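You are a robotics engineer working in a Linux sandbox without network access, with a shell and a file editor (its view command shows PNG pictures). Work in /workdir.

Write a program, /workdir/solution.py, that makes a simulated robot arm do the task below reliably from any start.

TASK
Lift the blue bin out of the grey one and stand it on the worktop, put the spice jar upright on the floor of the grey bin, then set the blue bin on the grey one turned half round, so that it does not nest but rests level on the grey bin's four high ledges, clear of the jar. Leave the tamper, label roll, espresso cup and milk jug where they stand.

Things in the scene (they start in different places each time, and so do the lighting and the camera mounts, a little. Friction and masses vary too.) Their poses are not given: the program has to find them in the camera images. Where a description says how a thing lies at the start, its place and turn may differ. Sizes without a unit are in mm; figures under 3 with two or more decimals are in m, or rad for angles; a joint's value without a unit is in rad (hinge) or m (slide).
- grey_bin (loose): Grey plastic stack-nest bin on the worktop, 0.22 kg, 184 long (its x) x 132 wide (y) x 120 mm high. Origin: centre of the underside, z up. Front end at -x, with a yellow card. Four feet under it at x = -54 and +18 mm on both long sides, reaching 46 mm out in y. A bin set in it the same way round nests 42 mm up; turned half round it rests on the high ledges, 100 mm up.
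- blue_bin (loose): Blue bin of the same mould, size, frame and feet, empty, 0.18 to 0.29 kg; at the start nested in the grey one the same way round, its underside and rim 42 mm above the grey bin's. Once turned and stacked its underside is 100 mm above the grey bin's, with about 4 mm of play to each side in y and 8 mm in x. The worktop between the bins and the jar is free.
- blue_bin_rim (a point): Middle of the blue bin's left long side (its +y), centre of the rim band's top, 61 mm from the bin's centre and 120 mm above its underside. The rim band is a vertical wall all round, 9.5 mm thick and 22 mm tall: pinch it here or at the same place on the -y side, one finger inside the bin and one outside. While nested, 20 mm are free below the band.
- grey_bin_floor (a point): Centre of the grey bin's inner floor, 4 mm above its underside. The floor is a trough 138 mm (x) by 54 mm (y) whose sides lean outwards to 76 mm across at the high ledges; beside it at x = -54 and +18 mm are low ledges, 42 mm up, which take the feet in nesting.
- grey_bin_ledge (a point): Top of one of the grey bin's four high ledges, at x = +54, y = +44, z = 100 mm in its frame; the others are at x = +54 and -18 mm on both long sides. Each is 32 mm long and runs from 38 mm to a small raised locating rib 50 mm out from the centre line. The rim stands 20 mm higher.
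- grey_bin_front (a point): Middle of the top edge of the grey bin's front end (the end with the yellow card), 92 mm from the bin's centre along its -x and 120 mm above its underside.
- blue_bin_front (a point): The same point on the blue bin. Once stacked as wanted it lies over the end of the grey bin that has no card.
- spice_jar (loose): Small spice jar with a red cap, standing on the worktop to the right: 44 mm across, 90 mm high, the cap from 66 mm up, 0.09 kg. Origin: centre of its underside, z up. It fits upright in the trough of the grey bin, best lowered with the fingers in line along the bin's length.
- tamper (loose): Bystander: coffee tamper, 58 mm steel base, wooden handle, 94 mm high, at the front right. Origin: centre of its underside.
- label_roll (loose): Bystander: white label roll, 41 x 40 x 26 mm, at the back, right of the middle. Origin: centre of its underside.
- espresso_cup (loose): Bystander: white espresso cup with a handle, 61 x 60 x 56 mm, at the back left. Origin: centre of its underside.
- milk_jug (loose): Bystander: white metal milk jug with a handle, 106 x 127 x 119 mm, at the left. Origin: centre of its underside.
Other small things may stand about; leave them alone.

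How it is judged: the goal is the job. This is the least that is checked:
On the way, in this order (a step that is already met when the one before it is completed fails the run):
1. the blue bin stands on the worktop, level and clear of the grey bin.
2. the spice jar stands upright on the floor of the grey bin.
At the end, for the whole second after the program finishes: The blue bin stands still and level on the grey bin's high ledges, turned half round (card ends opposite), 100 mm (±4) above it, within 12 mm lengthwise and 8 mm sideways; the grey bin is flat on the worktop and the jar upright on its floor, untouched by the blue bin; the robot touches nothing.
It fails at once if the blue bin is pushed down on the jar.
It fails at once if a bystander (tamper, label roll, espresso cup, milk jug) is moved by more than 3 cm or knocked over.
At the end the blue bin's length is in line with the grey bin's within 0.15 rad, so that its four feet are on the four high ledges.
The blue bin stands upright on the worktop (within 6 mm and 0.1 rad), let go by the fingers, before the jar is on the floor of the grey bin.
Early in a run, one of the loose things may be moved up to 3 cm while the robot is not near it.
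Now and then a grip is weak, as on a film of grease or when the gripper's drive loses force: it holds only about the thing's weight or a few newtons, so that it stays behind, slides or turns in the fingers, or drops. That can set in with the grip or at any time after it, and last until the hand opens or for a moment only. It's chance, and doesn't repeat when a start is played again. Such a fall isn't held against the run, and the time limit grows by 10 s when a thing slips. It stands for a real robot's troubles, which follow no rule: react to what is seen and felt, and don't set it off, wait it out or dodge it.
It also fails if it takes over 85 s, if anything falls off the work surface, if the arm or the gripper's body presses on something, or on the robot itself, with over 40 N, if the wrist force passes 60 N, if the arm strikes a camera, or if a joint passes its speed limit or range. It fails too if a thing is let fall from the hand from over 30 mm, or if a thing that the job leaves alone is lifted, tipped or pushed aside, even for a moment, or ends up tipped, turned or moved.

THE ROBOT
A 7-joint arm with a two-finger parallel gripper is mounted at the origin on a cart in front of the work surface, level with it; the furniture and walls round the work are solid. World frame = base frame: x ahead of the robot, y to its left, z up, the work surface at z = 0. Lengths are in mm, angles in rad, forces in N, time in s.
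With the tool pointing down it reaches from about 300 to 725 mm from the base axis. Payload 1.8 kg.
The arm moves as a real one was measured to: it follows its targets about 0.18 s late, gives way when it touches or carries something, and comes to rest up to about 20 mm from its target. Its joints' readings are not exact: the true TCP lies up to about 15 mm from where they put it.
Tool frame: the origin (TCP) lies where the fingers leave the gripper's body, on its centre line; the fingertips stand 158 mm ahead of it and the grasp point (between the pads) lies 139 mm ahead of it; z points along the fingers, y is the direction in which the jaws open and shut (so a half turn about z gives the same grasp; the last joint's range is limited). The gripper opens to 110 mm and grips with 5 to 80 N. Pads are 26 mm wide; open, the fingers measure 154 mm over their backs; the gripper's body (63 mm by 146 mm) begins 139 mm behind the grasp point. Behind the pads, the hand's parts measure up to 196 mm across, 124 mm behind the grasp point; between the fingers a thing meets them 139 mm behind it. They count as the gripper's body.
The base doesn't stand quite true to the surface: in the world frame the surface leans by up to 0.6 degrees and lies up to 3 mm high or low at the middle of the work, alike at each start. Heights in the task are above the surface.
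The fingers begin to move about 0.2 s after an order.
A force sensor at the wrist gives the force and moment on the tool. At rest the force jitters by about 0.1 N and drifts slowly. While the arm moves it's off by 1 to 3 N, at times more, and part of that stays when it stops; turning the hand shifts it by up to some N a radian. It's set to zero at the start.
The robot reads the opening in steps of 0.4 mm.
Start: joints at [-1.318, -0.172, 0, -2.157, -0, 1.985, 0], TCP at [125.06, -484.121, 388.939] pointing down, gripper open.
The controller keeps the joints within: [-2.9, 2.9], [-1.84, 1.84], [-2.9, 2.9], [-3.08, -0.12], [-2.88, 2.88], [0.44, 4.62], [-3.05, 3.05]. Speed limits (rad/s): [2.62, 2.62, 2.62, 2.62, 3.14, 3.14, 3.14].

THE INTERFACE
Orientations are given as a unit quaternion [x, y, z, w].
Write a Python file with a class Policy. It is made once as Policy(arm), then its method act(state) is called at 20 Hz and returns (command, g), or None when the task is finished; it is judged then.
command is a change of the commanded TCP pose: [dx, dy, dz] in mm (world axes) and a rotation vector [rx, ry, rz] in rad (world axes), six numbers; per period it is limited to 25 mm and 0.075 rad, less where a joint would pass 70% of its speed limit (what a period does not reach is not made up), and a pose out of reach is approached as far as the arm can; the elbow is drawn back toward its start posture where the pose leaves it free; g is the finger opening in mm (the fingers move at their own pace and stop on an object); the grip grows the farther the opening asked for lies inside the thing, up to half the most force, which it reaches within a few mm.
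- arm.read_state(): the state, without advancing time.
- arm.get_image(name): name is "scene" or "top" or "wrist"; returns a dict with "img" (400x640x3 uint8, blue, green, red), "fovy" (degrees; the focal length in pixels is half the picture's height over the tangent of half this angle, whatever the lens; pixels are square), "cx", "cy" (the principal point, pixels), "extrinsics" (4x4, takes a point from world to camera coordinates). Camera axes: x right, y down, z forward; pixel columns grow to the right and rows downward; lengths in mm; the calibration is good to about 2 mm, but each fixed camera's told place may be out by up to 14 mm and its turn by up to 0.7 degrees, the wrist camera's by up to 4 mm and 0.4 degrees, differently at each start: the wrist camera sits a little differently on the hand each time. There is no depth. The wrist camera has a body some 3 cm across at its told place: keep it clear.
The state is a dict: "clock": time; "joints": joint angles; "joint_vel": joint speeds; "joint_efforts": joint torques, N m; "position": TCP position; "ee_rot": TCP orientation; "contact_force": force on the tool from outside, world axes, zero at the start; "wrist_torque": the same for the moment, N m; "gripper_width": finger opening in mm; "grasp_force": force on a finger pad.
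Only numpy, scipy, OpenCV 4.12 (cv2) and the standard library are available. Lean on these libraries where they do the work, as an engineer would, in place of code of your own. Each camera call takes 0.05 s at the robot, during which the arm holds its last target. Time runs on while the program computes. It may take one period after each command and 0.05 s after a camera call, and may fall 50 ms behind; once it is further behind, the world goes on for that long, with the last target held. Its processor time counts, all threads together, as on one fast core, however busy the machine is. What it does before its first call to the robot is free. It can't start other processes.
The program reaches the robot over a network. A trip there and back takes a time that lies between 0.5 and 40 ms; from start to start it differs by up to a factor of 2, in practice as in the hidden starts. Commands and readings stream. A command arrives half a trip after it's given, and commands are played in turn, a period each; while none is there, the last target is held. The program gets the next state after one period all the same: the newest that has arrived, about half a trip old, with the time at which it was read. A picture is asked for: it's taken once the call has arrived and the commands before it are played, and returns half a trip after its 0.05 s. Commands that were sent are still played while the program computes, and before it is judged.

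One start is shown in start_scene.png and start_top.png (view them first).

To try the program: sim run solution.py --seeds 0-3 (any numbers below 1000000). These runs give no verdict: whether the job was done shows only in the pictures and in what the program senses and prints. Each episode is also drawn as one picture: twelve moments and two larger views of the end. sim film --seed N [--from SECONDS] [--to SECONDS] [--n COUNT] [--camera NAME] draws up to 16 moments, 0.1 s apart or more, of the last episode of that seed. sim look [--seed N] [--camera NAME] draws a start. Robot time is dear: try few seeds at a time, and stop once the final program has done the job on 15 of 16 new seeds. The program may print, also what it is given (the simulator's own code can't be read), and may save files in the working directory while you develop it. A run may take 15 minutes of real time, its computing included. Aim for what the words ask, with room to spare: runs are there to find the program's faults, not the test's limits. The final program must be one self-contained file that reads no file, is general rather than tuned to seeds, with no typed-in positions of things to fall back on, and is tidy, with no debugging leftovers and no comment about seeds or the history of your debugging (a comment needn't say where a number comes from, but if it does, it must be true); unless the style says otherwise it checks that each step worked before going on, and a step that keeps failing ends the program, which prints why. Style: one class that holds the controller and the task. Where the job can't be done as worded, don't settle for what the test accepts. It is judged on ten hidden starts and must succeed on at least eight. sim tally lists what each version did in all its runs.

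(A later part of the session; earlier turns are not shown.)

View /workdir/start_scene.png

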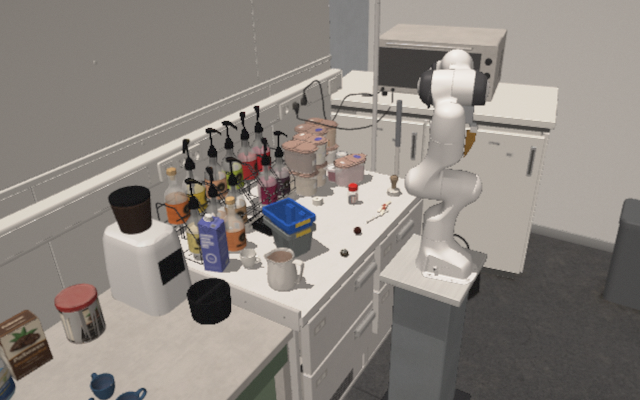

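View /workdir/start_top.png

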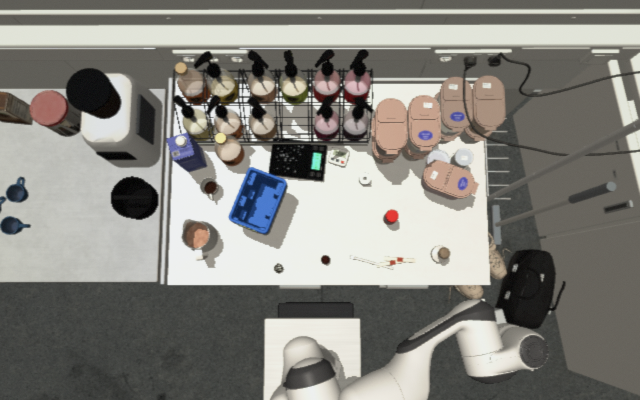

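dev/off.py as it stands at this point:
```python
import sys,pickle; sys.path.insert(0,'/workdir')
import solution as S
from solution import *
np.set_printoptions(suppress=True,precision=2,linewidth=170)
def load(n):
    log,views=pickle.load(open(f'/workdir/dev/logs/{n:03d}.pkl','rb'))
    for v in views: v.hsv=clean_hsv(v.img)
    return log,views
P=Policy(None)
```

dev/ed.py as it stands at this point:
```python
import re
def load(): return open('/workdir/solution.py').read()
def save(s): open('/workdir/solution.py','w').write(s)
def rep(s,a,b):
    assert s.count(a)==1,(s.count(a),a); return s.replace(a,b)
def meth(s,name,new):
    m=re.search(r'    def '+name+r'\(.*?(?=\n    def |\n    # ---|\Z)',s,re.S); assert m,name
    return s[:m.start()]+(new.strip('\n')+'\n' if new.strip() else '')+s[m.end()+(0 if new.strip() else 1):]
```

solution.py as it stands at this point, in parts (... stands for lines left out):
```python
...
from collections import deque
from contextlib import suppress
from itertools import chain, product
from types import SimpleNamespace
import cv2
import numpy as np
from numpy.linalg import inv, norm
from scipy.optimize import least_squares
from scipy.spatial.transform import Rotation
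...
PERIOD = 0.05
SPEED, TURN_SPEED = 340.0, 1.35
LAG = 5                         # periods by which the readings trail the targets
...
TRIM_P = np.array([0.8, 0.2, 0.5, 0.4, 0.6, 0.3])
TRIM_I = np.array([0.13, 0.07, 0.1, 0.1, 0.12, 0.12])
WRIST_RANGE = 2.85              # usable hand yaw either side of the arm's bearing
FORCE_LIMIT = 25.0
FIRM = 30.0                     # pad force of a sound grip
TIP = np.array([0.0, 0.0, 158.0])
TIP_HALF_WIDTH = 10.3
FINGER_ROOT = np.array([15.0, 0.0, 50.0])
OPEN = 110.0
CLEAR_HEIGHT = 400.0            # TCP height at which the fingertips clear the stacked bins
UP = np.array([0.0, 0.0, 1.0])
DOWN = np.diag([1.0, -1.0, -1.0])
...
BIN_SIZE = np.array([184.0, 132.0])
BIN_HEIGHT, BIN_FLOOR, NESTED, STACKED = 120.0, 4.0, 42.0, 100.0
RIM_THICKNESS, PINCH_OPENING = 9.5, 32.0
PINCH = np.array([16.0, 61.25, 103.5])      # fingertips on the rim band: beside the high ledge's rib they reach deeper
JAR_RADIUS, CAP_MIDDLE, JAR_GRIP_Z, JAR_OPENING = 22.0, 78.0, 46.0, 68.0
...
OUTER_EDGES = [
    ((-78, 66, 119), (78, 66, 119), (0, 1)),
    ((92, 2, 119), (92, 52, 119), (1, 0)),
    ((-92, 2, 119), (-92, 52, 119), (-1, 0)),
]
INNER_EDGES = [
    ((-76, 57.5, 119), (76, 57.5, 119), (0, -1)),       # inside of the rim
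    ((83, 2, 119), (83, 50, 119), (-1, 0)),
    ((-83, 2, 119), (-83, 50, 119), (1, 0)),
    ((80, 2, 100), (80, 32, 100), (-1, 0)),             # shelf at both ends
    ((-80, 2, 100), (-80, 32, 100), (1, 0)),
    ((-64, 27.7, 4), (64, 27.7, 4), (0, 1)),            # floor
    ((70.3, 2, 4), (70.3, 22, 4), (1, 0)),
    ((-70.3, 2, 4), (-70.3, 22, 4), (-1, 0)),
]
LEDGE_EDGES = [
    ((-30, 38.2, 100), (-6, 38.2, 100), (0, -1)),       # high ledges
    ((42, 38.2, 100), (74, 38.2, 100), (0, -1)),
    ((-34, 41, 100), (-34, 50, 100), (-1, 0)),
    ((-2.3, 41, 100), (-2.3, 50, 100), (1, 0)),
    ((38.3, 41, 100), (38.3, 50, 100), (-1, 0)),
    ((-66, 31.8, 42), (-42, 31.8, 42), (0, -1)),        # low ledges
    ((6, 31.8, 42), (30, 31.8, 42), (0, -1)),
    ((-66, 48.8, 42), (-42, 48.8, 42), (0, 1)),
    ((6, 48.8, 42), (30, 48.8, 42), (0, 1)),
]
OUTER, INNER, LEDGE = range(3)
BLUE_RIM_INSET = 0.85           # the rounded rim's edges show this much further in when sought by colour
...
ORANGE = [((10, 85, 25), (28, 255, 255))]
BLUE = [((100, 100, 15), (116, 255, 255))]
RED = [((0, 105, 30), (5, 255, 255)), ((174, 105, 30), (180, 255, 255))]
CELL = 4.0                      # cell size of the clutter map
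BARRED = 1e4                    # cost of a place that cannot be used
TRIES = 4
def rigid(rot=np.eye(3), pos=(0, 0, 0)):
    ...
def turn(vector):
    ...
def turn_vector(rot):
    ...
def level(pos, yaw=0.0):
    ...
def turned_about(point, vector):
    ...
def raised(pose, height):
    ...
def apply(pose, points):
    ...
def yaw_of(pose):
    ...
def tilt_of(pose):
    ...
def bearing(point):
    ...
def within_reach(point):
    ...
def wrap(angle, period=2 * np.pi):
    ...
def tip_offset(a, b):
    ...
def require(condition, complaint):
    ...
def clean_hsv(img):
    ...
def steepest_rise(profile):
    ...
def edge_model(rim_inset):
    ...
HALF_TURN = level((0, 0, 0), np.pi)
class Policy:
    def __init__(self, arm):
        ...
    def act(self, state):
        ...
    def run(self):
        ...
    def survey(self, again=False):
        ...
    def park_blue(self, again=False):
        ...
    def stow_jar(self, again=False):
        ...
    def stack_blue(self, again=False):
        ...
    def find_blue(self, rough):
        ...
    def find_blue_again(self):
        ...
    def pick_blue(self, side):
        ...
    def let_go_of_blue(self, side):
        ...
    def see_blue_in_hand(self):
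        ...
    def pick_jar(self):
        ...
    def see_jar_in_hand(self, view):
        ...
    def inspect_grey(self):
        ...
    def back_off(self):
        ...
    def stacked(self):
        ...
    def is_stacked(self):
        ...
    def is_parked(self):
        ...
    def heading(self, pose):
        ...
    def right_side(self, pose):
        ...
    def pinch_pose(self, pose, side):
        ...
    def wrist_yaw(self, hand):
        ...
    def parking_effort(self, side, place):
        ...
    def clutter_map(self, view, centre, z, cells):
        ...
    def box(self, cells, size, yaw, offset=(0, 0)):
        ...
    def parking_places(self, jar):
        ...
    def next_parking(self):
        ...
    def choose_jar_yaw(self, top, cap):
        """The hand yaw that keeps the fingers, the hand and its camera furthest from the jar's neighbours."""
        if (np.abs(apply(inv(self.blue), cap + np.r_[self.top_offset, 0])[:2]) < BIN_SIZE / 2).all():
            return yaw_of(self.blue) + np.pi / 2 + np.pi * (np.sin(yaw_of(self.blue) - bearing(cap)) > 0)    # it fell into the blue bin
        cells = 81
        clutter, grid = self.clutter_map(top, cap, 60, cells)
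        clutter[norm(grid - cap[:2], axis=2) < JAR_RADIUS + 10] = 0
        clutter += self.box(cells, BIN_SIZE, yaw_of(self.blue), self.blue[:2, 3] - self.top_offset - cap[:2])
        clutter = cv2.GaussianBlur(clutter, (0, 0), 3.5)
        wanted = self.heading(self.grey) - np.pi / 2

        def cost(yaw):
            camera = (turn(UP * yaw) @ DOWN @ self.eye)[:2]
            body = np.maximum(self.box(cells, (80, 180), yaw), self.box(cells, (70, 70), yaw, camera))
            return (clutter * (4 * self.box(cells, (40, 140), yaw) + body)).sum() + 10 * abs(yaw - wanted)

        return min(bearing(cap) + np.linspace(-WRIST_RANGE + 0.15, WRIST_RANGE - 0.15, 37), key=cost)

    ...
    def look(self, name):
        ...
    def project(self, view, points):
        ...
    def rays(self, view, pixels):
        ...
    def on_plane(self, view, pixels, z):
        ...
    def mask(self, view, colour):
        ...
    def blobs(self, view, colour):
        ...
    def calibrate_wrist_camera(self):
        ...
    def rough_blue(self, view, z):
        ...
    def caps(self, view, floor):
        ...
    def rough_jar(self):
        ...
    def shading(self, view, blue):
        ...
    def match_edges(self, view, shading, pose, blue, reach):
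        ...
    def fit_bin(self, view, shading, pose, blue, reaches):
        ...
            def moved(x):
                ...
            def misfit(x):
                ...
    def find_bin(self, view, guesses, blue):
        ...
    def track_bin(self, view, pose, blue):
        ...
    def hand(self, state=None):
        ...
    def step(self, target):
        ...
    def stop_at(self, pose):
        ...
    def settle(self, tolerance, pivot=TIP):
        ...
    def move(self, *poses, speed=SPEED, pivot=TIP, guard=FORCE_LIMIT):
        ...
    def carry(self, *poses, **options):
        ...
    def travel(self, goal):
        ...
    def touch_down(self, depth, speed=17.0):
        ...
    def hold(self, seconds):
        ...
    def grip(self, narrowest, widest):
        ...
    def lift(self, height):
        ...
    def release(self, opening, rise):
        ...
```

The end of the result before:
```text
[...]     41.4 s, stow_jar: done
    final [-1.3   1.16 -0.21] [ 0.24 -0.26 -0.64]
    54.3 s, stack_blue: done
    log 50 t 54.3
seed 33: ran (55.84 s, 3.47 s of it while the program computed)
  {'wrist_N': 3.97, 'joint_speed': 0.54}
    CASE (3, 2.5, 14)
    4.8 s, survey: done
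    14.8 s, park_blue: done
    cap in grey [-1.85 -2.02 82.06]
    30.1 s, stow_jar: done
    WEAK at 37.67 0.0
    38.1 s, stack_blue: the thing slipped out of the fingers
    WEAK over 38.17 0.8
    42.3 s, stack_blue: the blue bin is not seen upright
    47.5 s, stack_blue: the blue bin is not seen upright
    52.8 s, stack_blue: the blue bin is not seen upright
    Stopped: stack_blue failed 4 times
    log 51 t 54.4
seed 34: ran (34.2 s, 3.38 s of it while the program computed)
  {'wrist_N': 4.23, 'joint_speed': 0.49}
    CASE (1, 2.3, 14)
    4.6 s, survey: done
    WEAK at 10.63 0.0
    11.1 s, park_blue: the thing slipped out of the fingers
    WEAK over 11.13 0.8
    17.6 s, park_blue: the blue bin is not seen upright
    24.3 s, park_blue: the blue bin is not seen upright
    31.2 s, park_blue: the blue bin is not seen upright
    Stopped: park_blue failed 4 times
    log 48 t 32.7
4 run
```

```bash
cd /workdir; python3 - <<'E'
import sys; sys.path.insert(0,'/workdir/dev')
from off import *
ims=[]
for n in (51,48):
    log,V=load(n); ims+=[V[-3].img,V[-2].img,V[-1].img]
cv2.imwrite('/workdir/m.png',np.vstack([np.hstack(ims[i:i+3]) for i in range(0,6,3)]))
E
```

View /workdir/m.png

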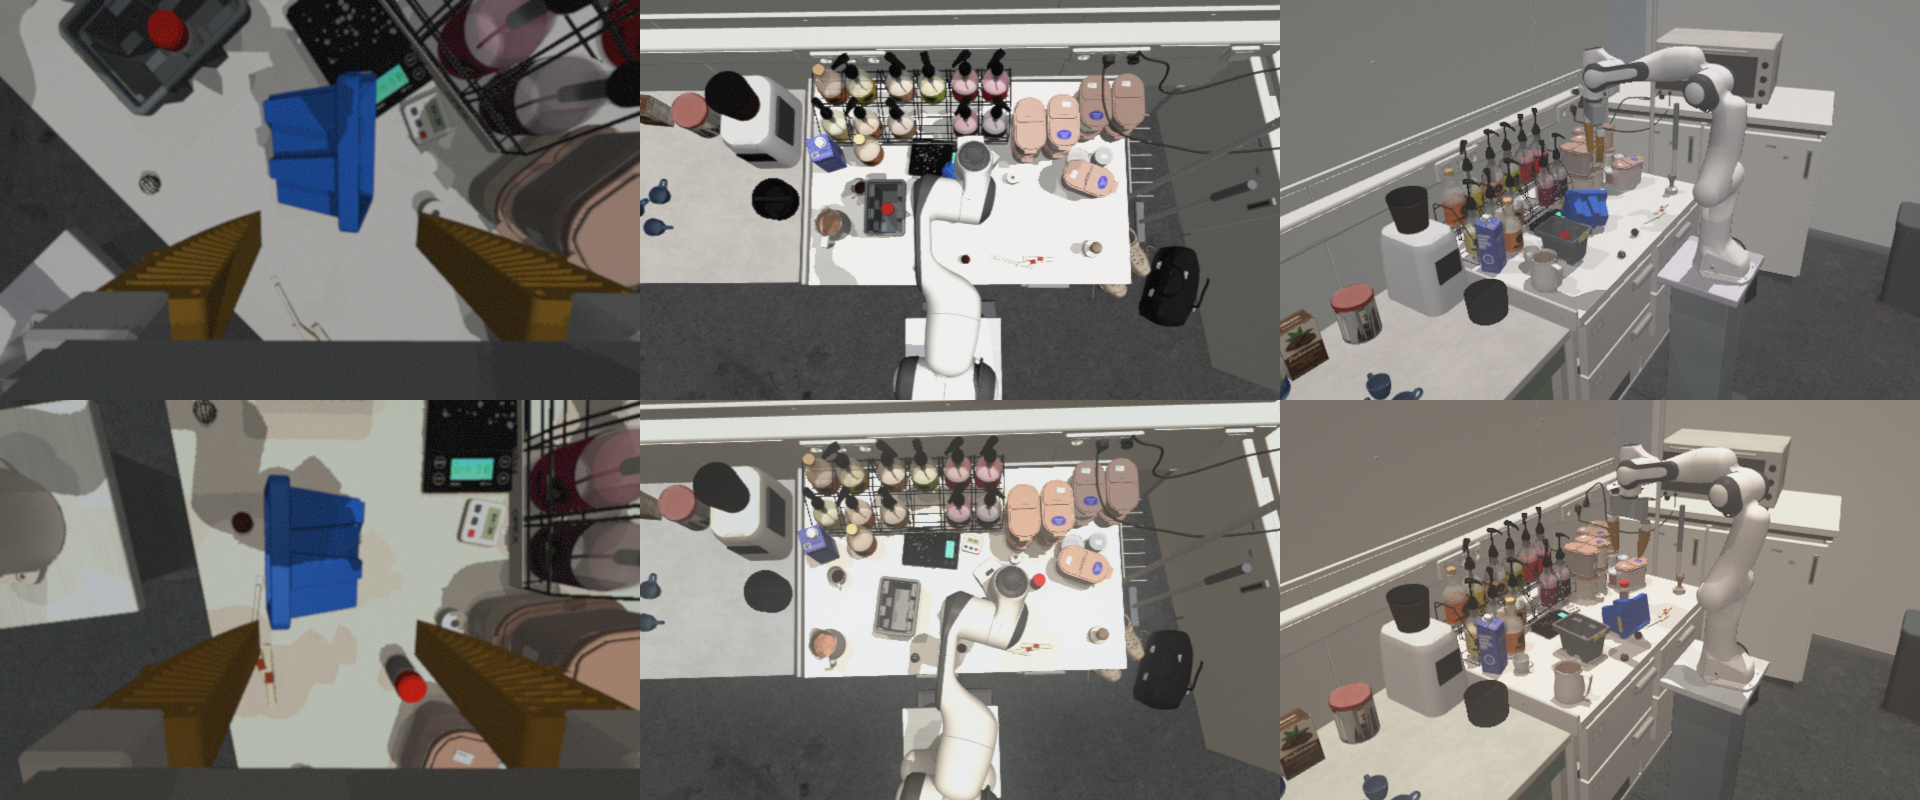

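```bash
cd /workdir; cat > dev/p12.py <<'E'
from ed import *
s=load()
s=rep(s,'''            return yaw_of(self.blue) + np.pi / 2 + np.pi * (np.sin(yaw_of(self.blue) - bearing(cap)) > 0)    # it fell into the blue bin
''','''            # A jar that has fallen into the blue bin leaves room for the fingers only along the trough.
            return bearing(cap) + wrap(yaw_of(self.blue) + np.pi / 2 - bearing(cap), np.pi)
''')
save(s)
E
(cd dev; python3 p12.py); sim run solution.py --seeds 100-115 | tee dev/final.txt | grep -v "printed:\|survey: done\|park_blue: done\|stow_jar: done\|drawn" | sed 's/peaks (.*):  *{/{/'
```

```text
seed 100: ran (51.9 s, 0.09 s of it while the program computed)
  {'wrist_N': 4.15, 'joint_speed': 0.62}
    8.8 s, park_blue: the grip weakened
    50.5 s, stack_blue: done
seed 101: ran (48.52 s, 0.09 s of it while the program computed)
  {'wrist_N': 4.75, 'joint_speed': 0.53}
    47.2 s, stack_blue: done
seed 102: ran (46.7 s, 0.09 s of it while the program computed)
  {'wrist_N': 4.24, 'joint_speed': 0.55}
    45.3 s, stack_blue: done
seed 103: ran (44.55 s, 0.12 s of it while the program computed)
  {'wrist_N': 5.18, 'joint_speed': 0.53}
    43.2 s, stack_blue: done
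seed 104: ran (49.56 s, 0.08 s of it while the program computed)
  {'wrist_N': 4.44, 'joint_speed': 0.67}
    48.2 s, stack_blue: done
seed 105: ran (44.17 s, 0.07 s of it while the program computed)
  {'wrist_N': 4.53, 'joint_speed': 0.54}
    42.8 s, stack_blue: done
seed 106: ran (47.91 s, 0.08 s of it while the program computed)
  {'wrist_N': 4.13, 'joint_speed': 0.48}
    46.5 s, stack_blue: done
seed 107: ran (48.62 s, 0.08 s of it while the program computed)
  {'wrist_N': 3.96, 'joint_speed': 0.55}
    47.2 s, stack_blue: done
seed 108: ran (46.65 s, 0.07 s of it while the program computed)
  {'wrist_N': 5.06, 'joint_speed': 0.55}
    45.3 s, stack_blue: done
seed 109: ran (49.35 s, 0.07 s of it while the program computed)
  {'wrist_N': 4.55, 'joint_speed': 0.58}
    48.0 s, stack_blue: done
seed 110: ran (47.57 s, 0.08 s of it while the program computed)
  {'wrist_N': 4.25, 'joint_speed': 0.55}
    46.2 s, stack_blue: done
seed 111: ran (63.69 s, 0.08 s of it while the program computed)
  {'wrist_N': 5.52, 'joint_speed': 0.54}
    21.2 s, stow_jar: the grip weakened
    62.3 s, stack_blue: done
seed 112: ran (49.81 s, 0.07 s of it while the program computed)
  {'wrist_N': 5.13, 'joint_speed': 0.5}
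    48.4 s, stack_blue: done
seed 113: ran (46.73 s, 0.07 s of it while the program computed)
  {'wrist_N': 4.8, 'joint_speed': 0.62}
    45.4 s, stack_blue: done
seed 114: ran (52.09 s, 0.08 s of it while the program computed)
  {'wrist_N': 4.81, 'joint_speed': 0.53}
    35.9 s, stack_blue: the grip weakened
    50.7 s, stack_blue: done
seed 115: ran (47.5 s, 0.07 s of it while the program computed)
  {'wrist_N': 3.79, 'joint_speed': 0.56}
    46.1 s, stack_blue: done
16 run
```

```bash
cd /workdir; python3 - <<'E'
import cv2,numpy as np,re
fs=re.findall(r'picture: (\S+)',open('dev/final.txt').read()); T=[]
for f in fs:
    im=cv2.imread(f); h,w=im.shape[:2]
    a=im[0:225,0:300][60:190,70:230]; b=im[450:675,900:1200][60:190,70:230]
    t=np.hstack([cv2.resize(x,(240,195),interpolation=cv2.INTER_CUBIC) for x in (a,b)])
    u=np.hstack([cv2.resize(im[675:,:600],(240,180)),cv2.resize(im[745:995,700:1100],(240,180))])
    t=np.vstack([t,u]); cv2.putText(t,f.split('_')[-1][:-4],(3,15),0,.55,(0,255,255),2); T.append(t)
cv2.imwrite('m.png',np.vstack([np.hstack(T[i:i+4]) for i in range(0,16,4)]))
E
sim film --seed 111 --from 19 --to 62 --n 12 --camera top; sim tally | tail -25; grep -n "print" solution.py
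```

View /workdir/m.png

```text
picture: /workdir/pics/part_0_111.png
versions 1-1: 1 runs
version 2, dev/dbg.py: 1 runs, on seeds 2; peak wrist force 6 N, highest fall 0 mm, largest shift of a thing to be left alone 0 mm
version 3, dev/dbg.py: 1 runs, on seeds 3; peak wrist force 3 N, highest fall 0 mm, largest shift of a thing to be left alone 0 mm
version 4, dev/dbg.py: 2 runs, on seeds 4-5; peak wrist force 20 N, highest fall 0 mm, largest shift of a thing to be left alone 0 mm
version 5, dev/dbg.py: 2 runs, on seeds 4-5; peak wrist force 10 N, highest fall 0 mm, largest shift of a thing to be left alone 0 mm
version 6, dev/dbg.py: 6 runs, on seeds 6-11; peak wrist force 7 N, highest fall 0 mm, largest shift of a thing to be left alone 0 mm
version 7, dev/dbg.py: 8 runs, on seeds 12-19; peak wrist force 6 N, highest fall 0 mm, largest shift of a thing to be left alone 0 mm
version 8, dev/dbg.py: 6 runs, on seeds 20-25; peak wrist force 6 N, highest fall 3 mm, largest shift of a thing to be left alone 0 mm
version 9, dev/dbg.py: 6 runs, on seeds 25-30; peak wrist force 12 N, highest fall 107 mm, largest shift of a thing to be left alone 0 mm
version 10, dev/dbg.py: 4 runs, on seeds 26-29; peak wrist force 5 N, highest fall 0 mm, largest shift of a thing to be left alone 0 mm
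version 11, dev/dbg.py: 12 runs, on seeds 40-51; peak wrist force 9 N, highest fall 0 mm, largest shift of a thing to be left alone 0 mm
version 12, dev/dbg.py: 4 runs, on seeds 31-34; peak wrist force 5 N, highest fall 84 mm, largest shift of a thing to be left alone 0 mm
version 13, solution.py as it stands: 16 runs, on seeds 100-115; peak wrist force 6 N, highest fall 5 mm, largest shift of a thing to be left alone 0 mm
201:            print("Stopped:", why)
215:                    print(f"{self.state['clock']:.1f} s, {stage.__name__}: done")
218:                    print(f"{self.state['clock']:.1f} s, {stage.__name__}: {why}")
```

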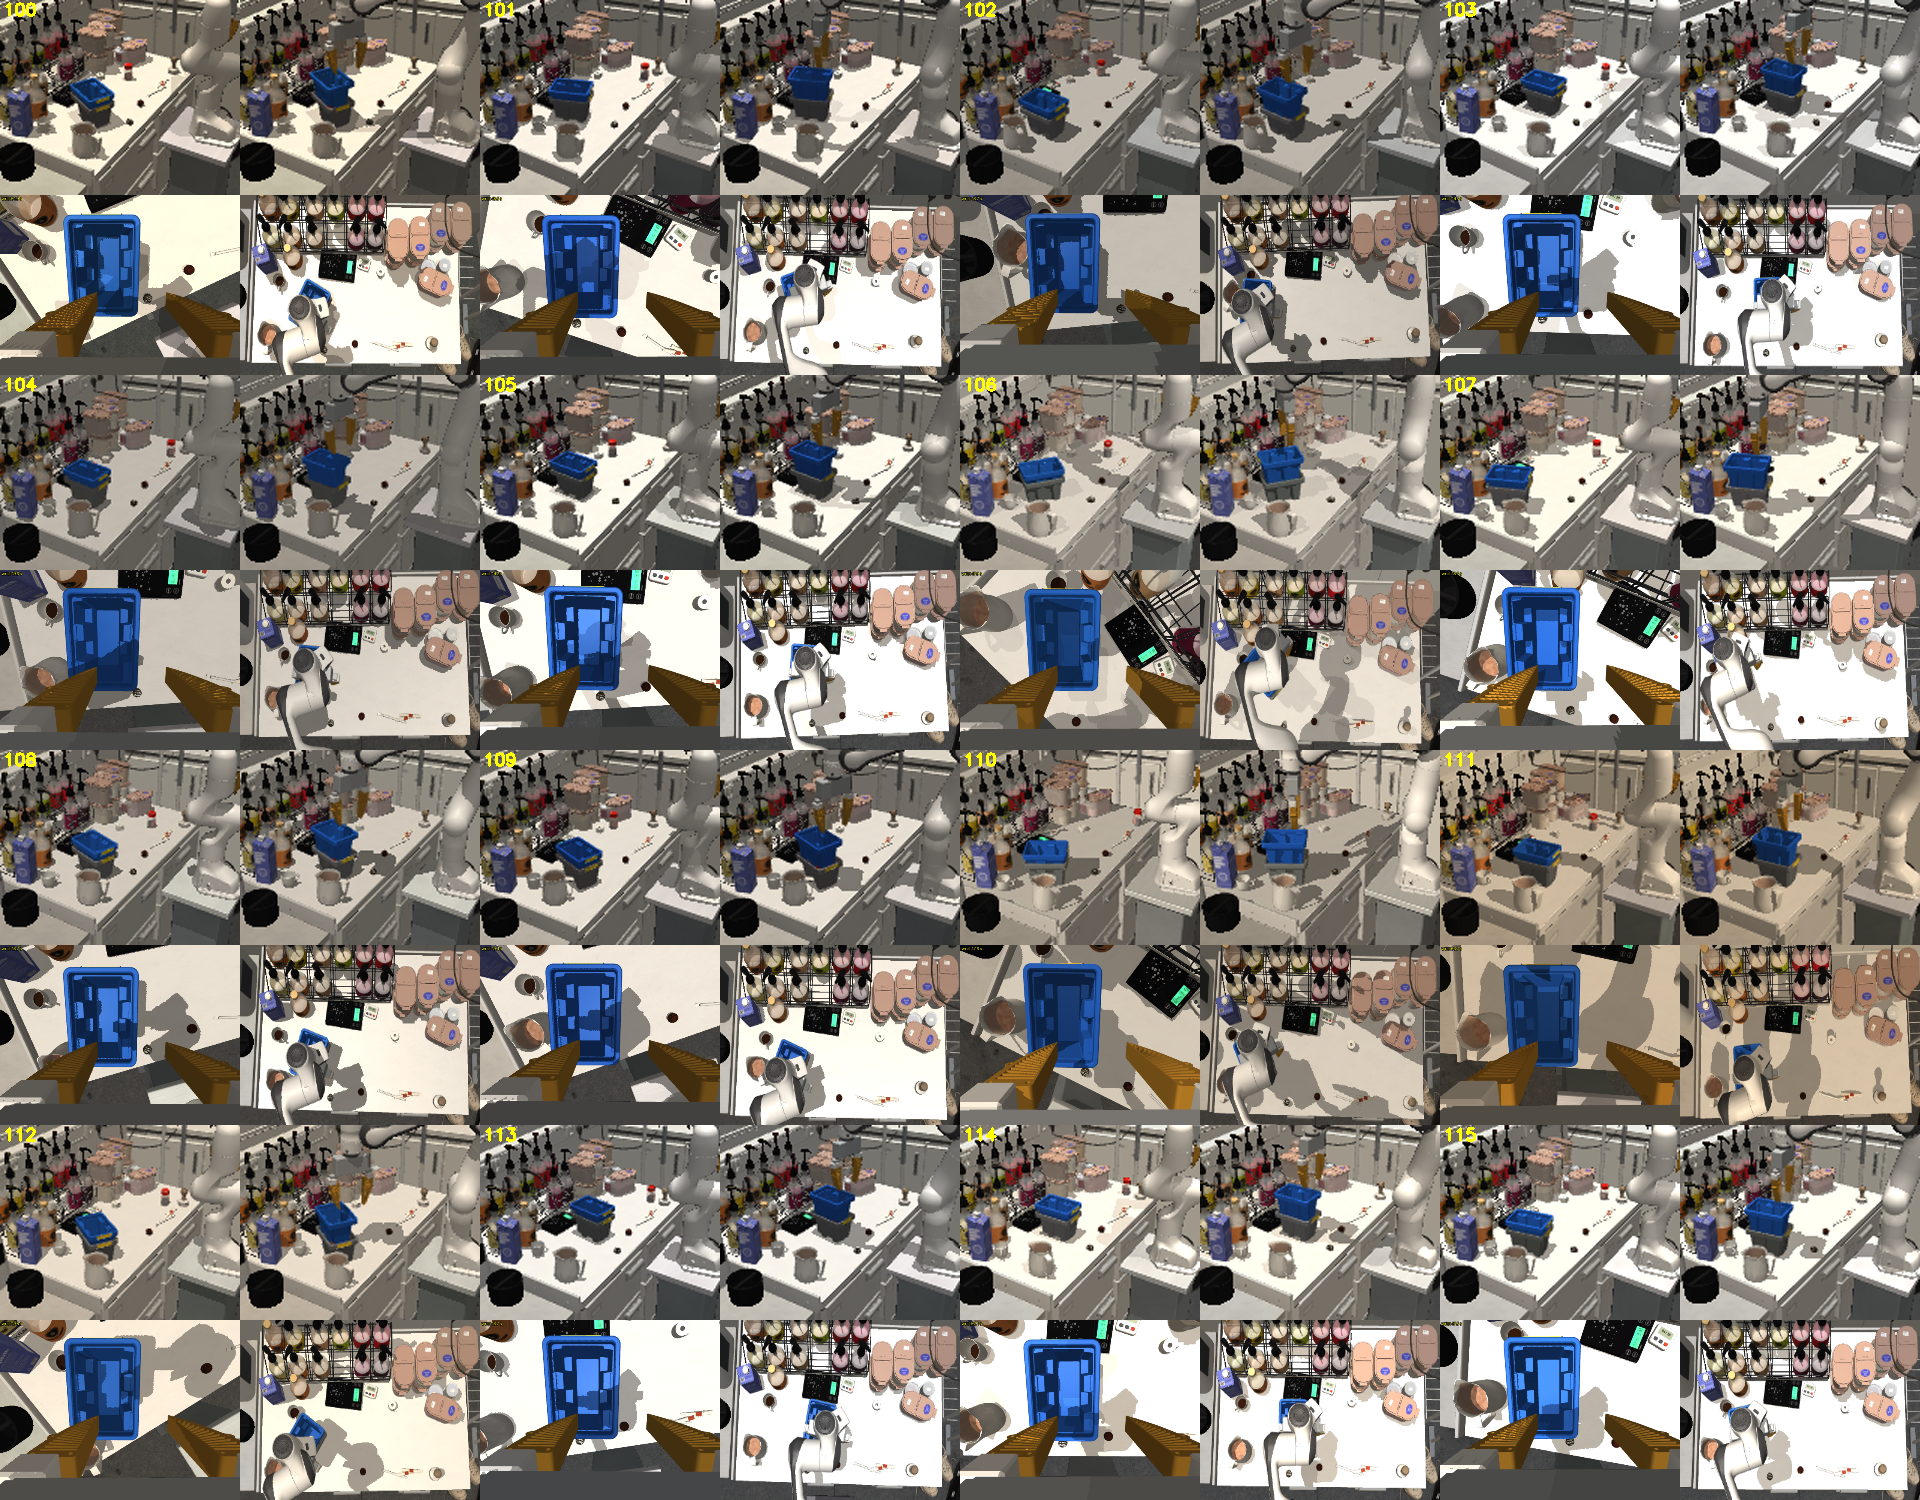

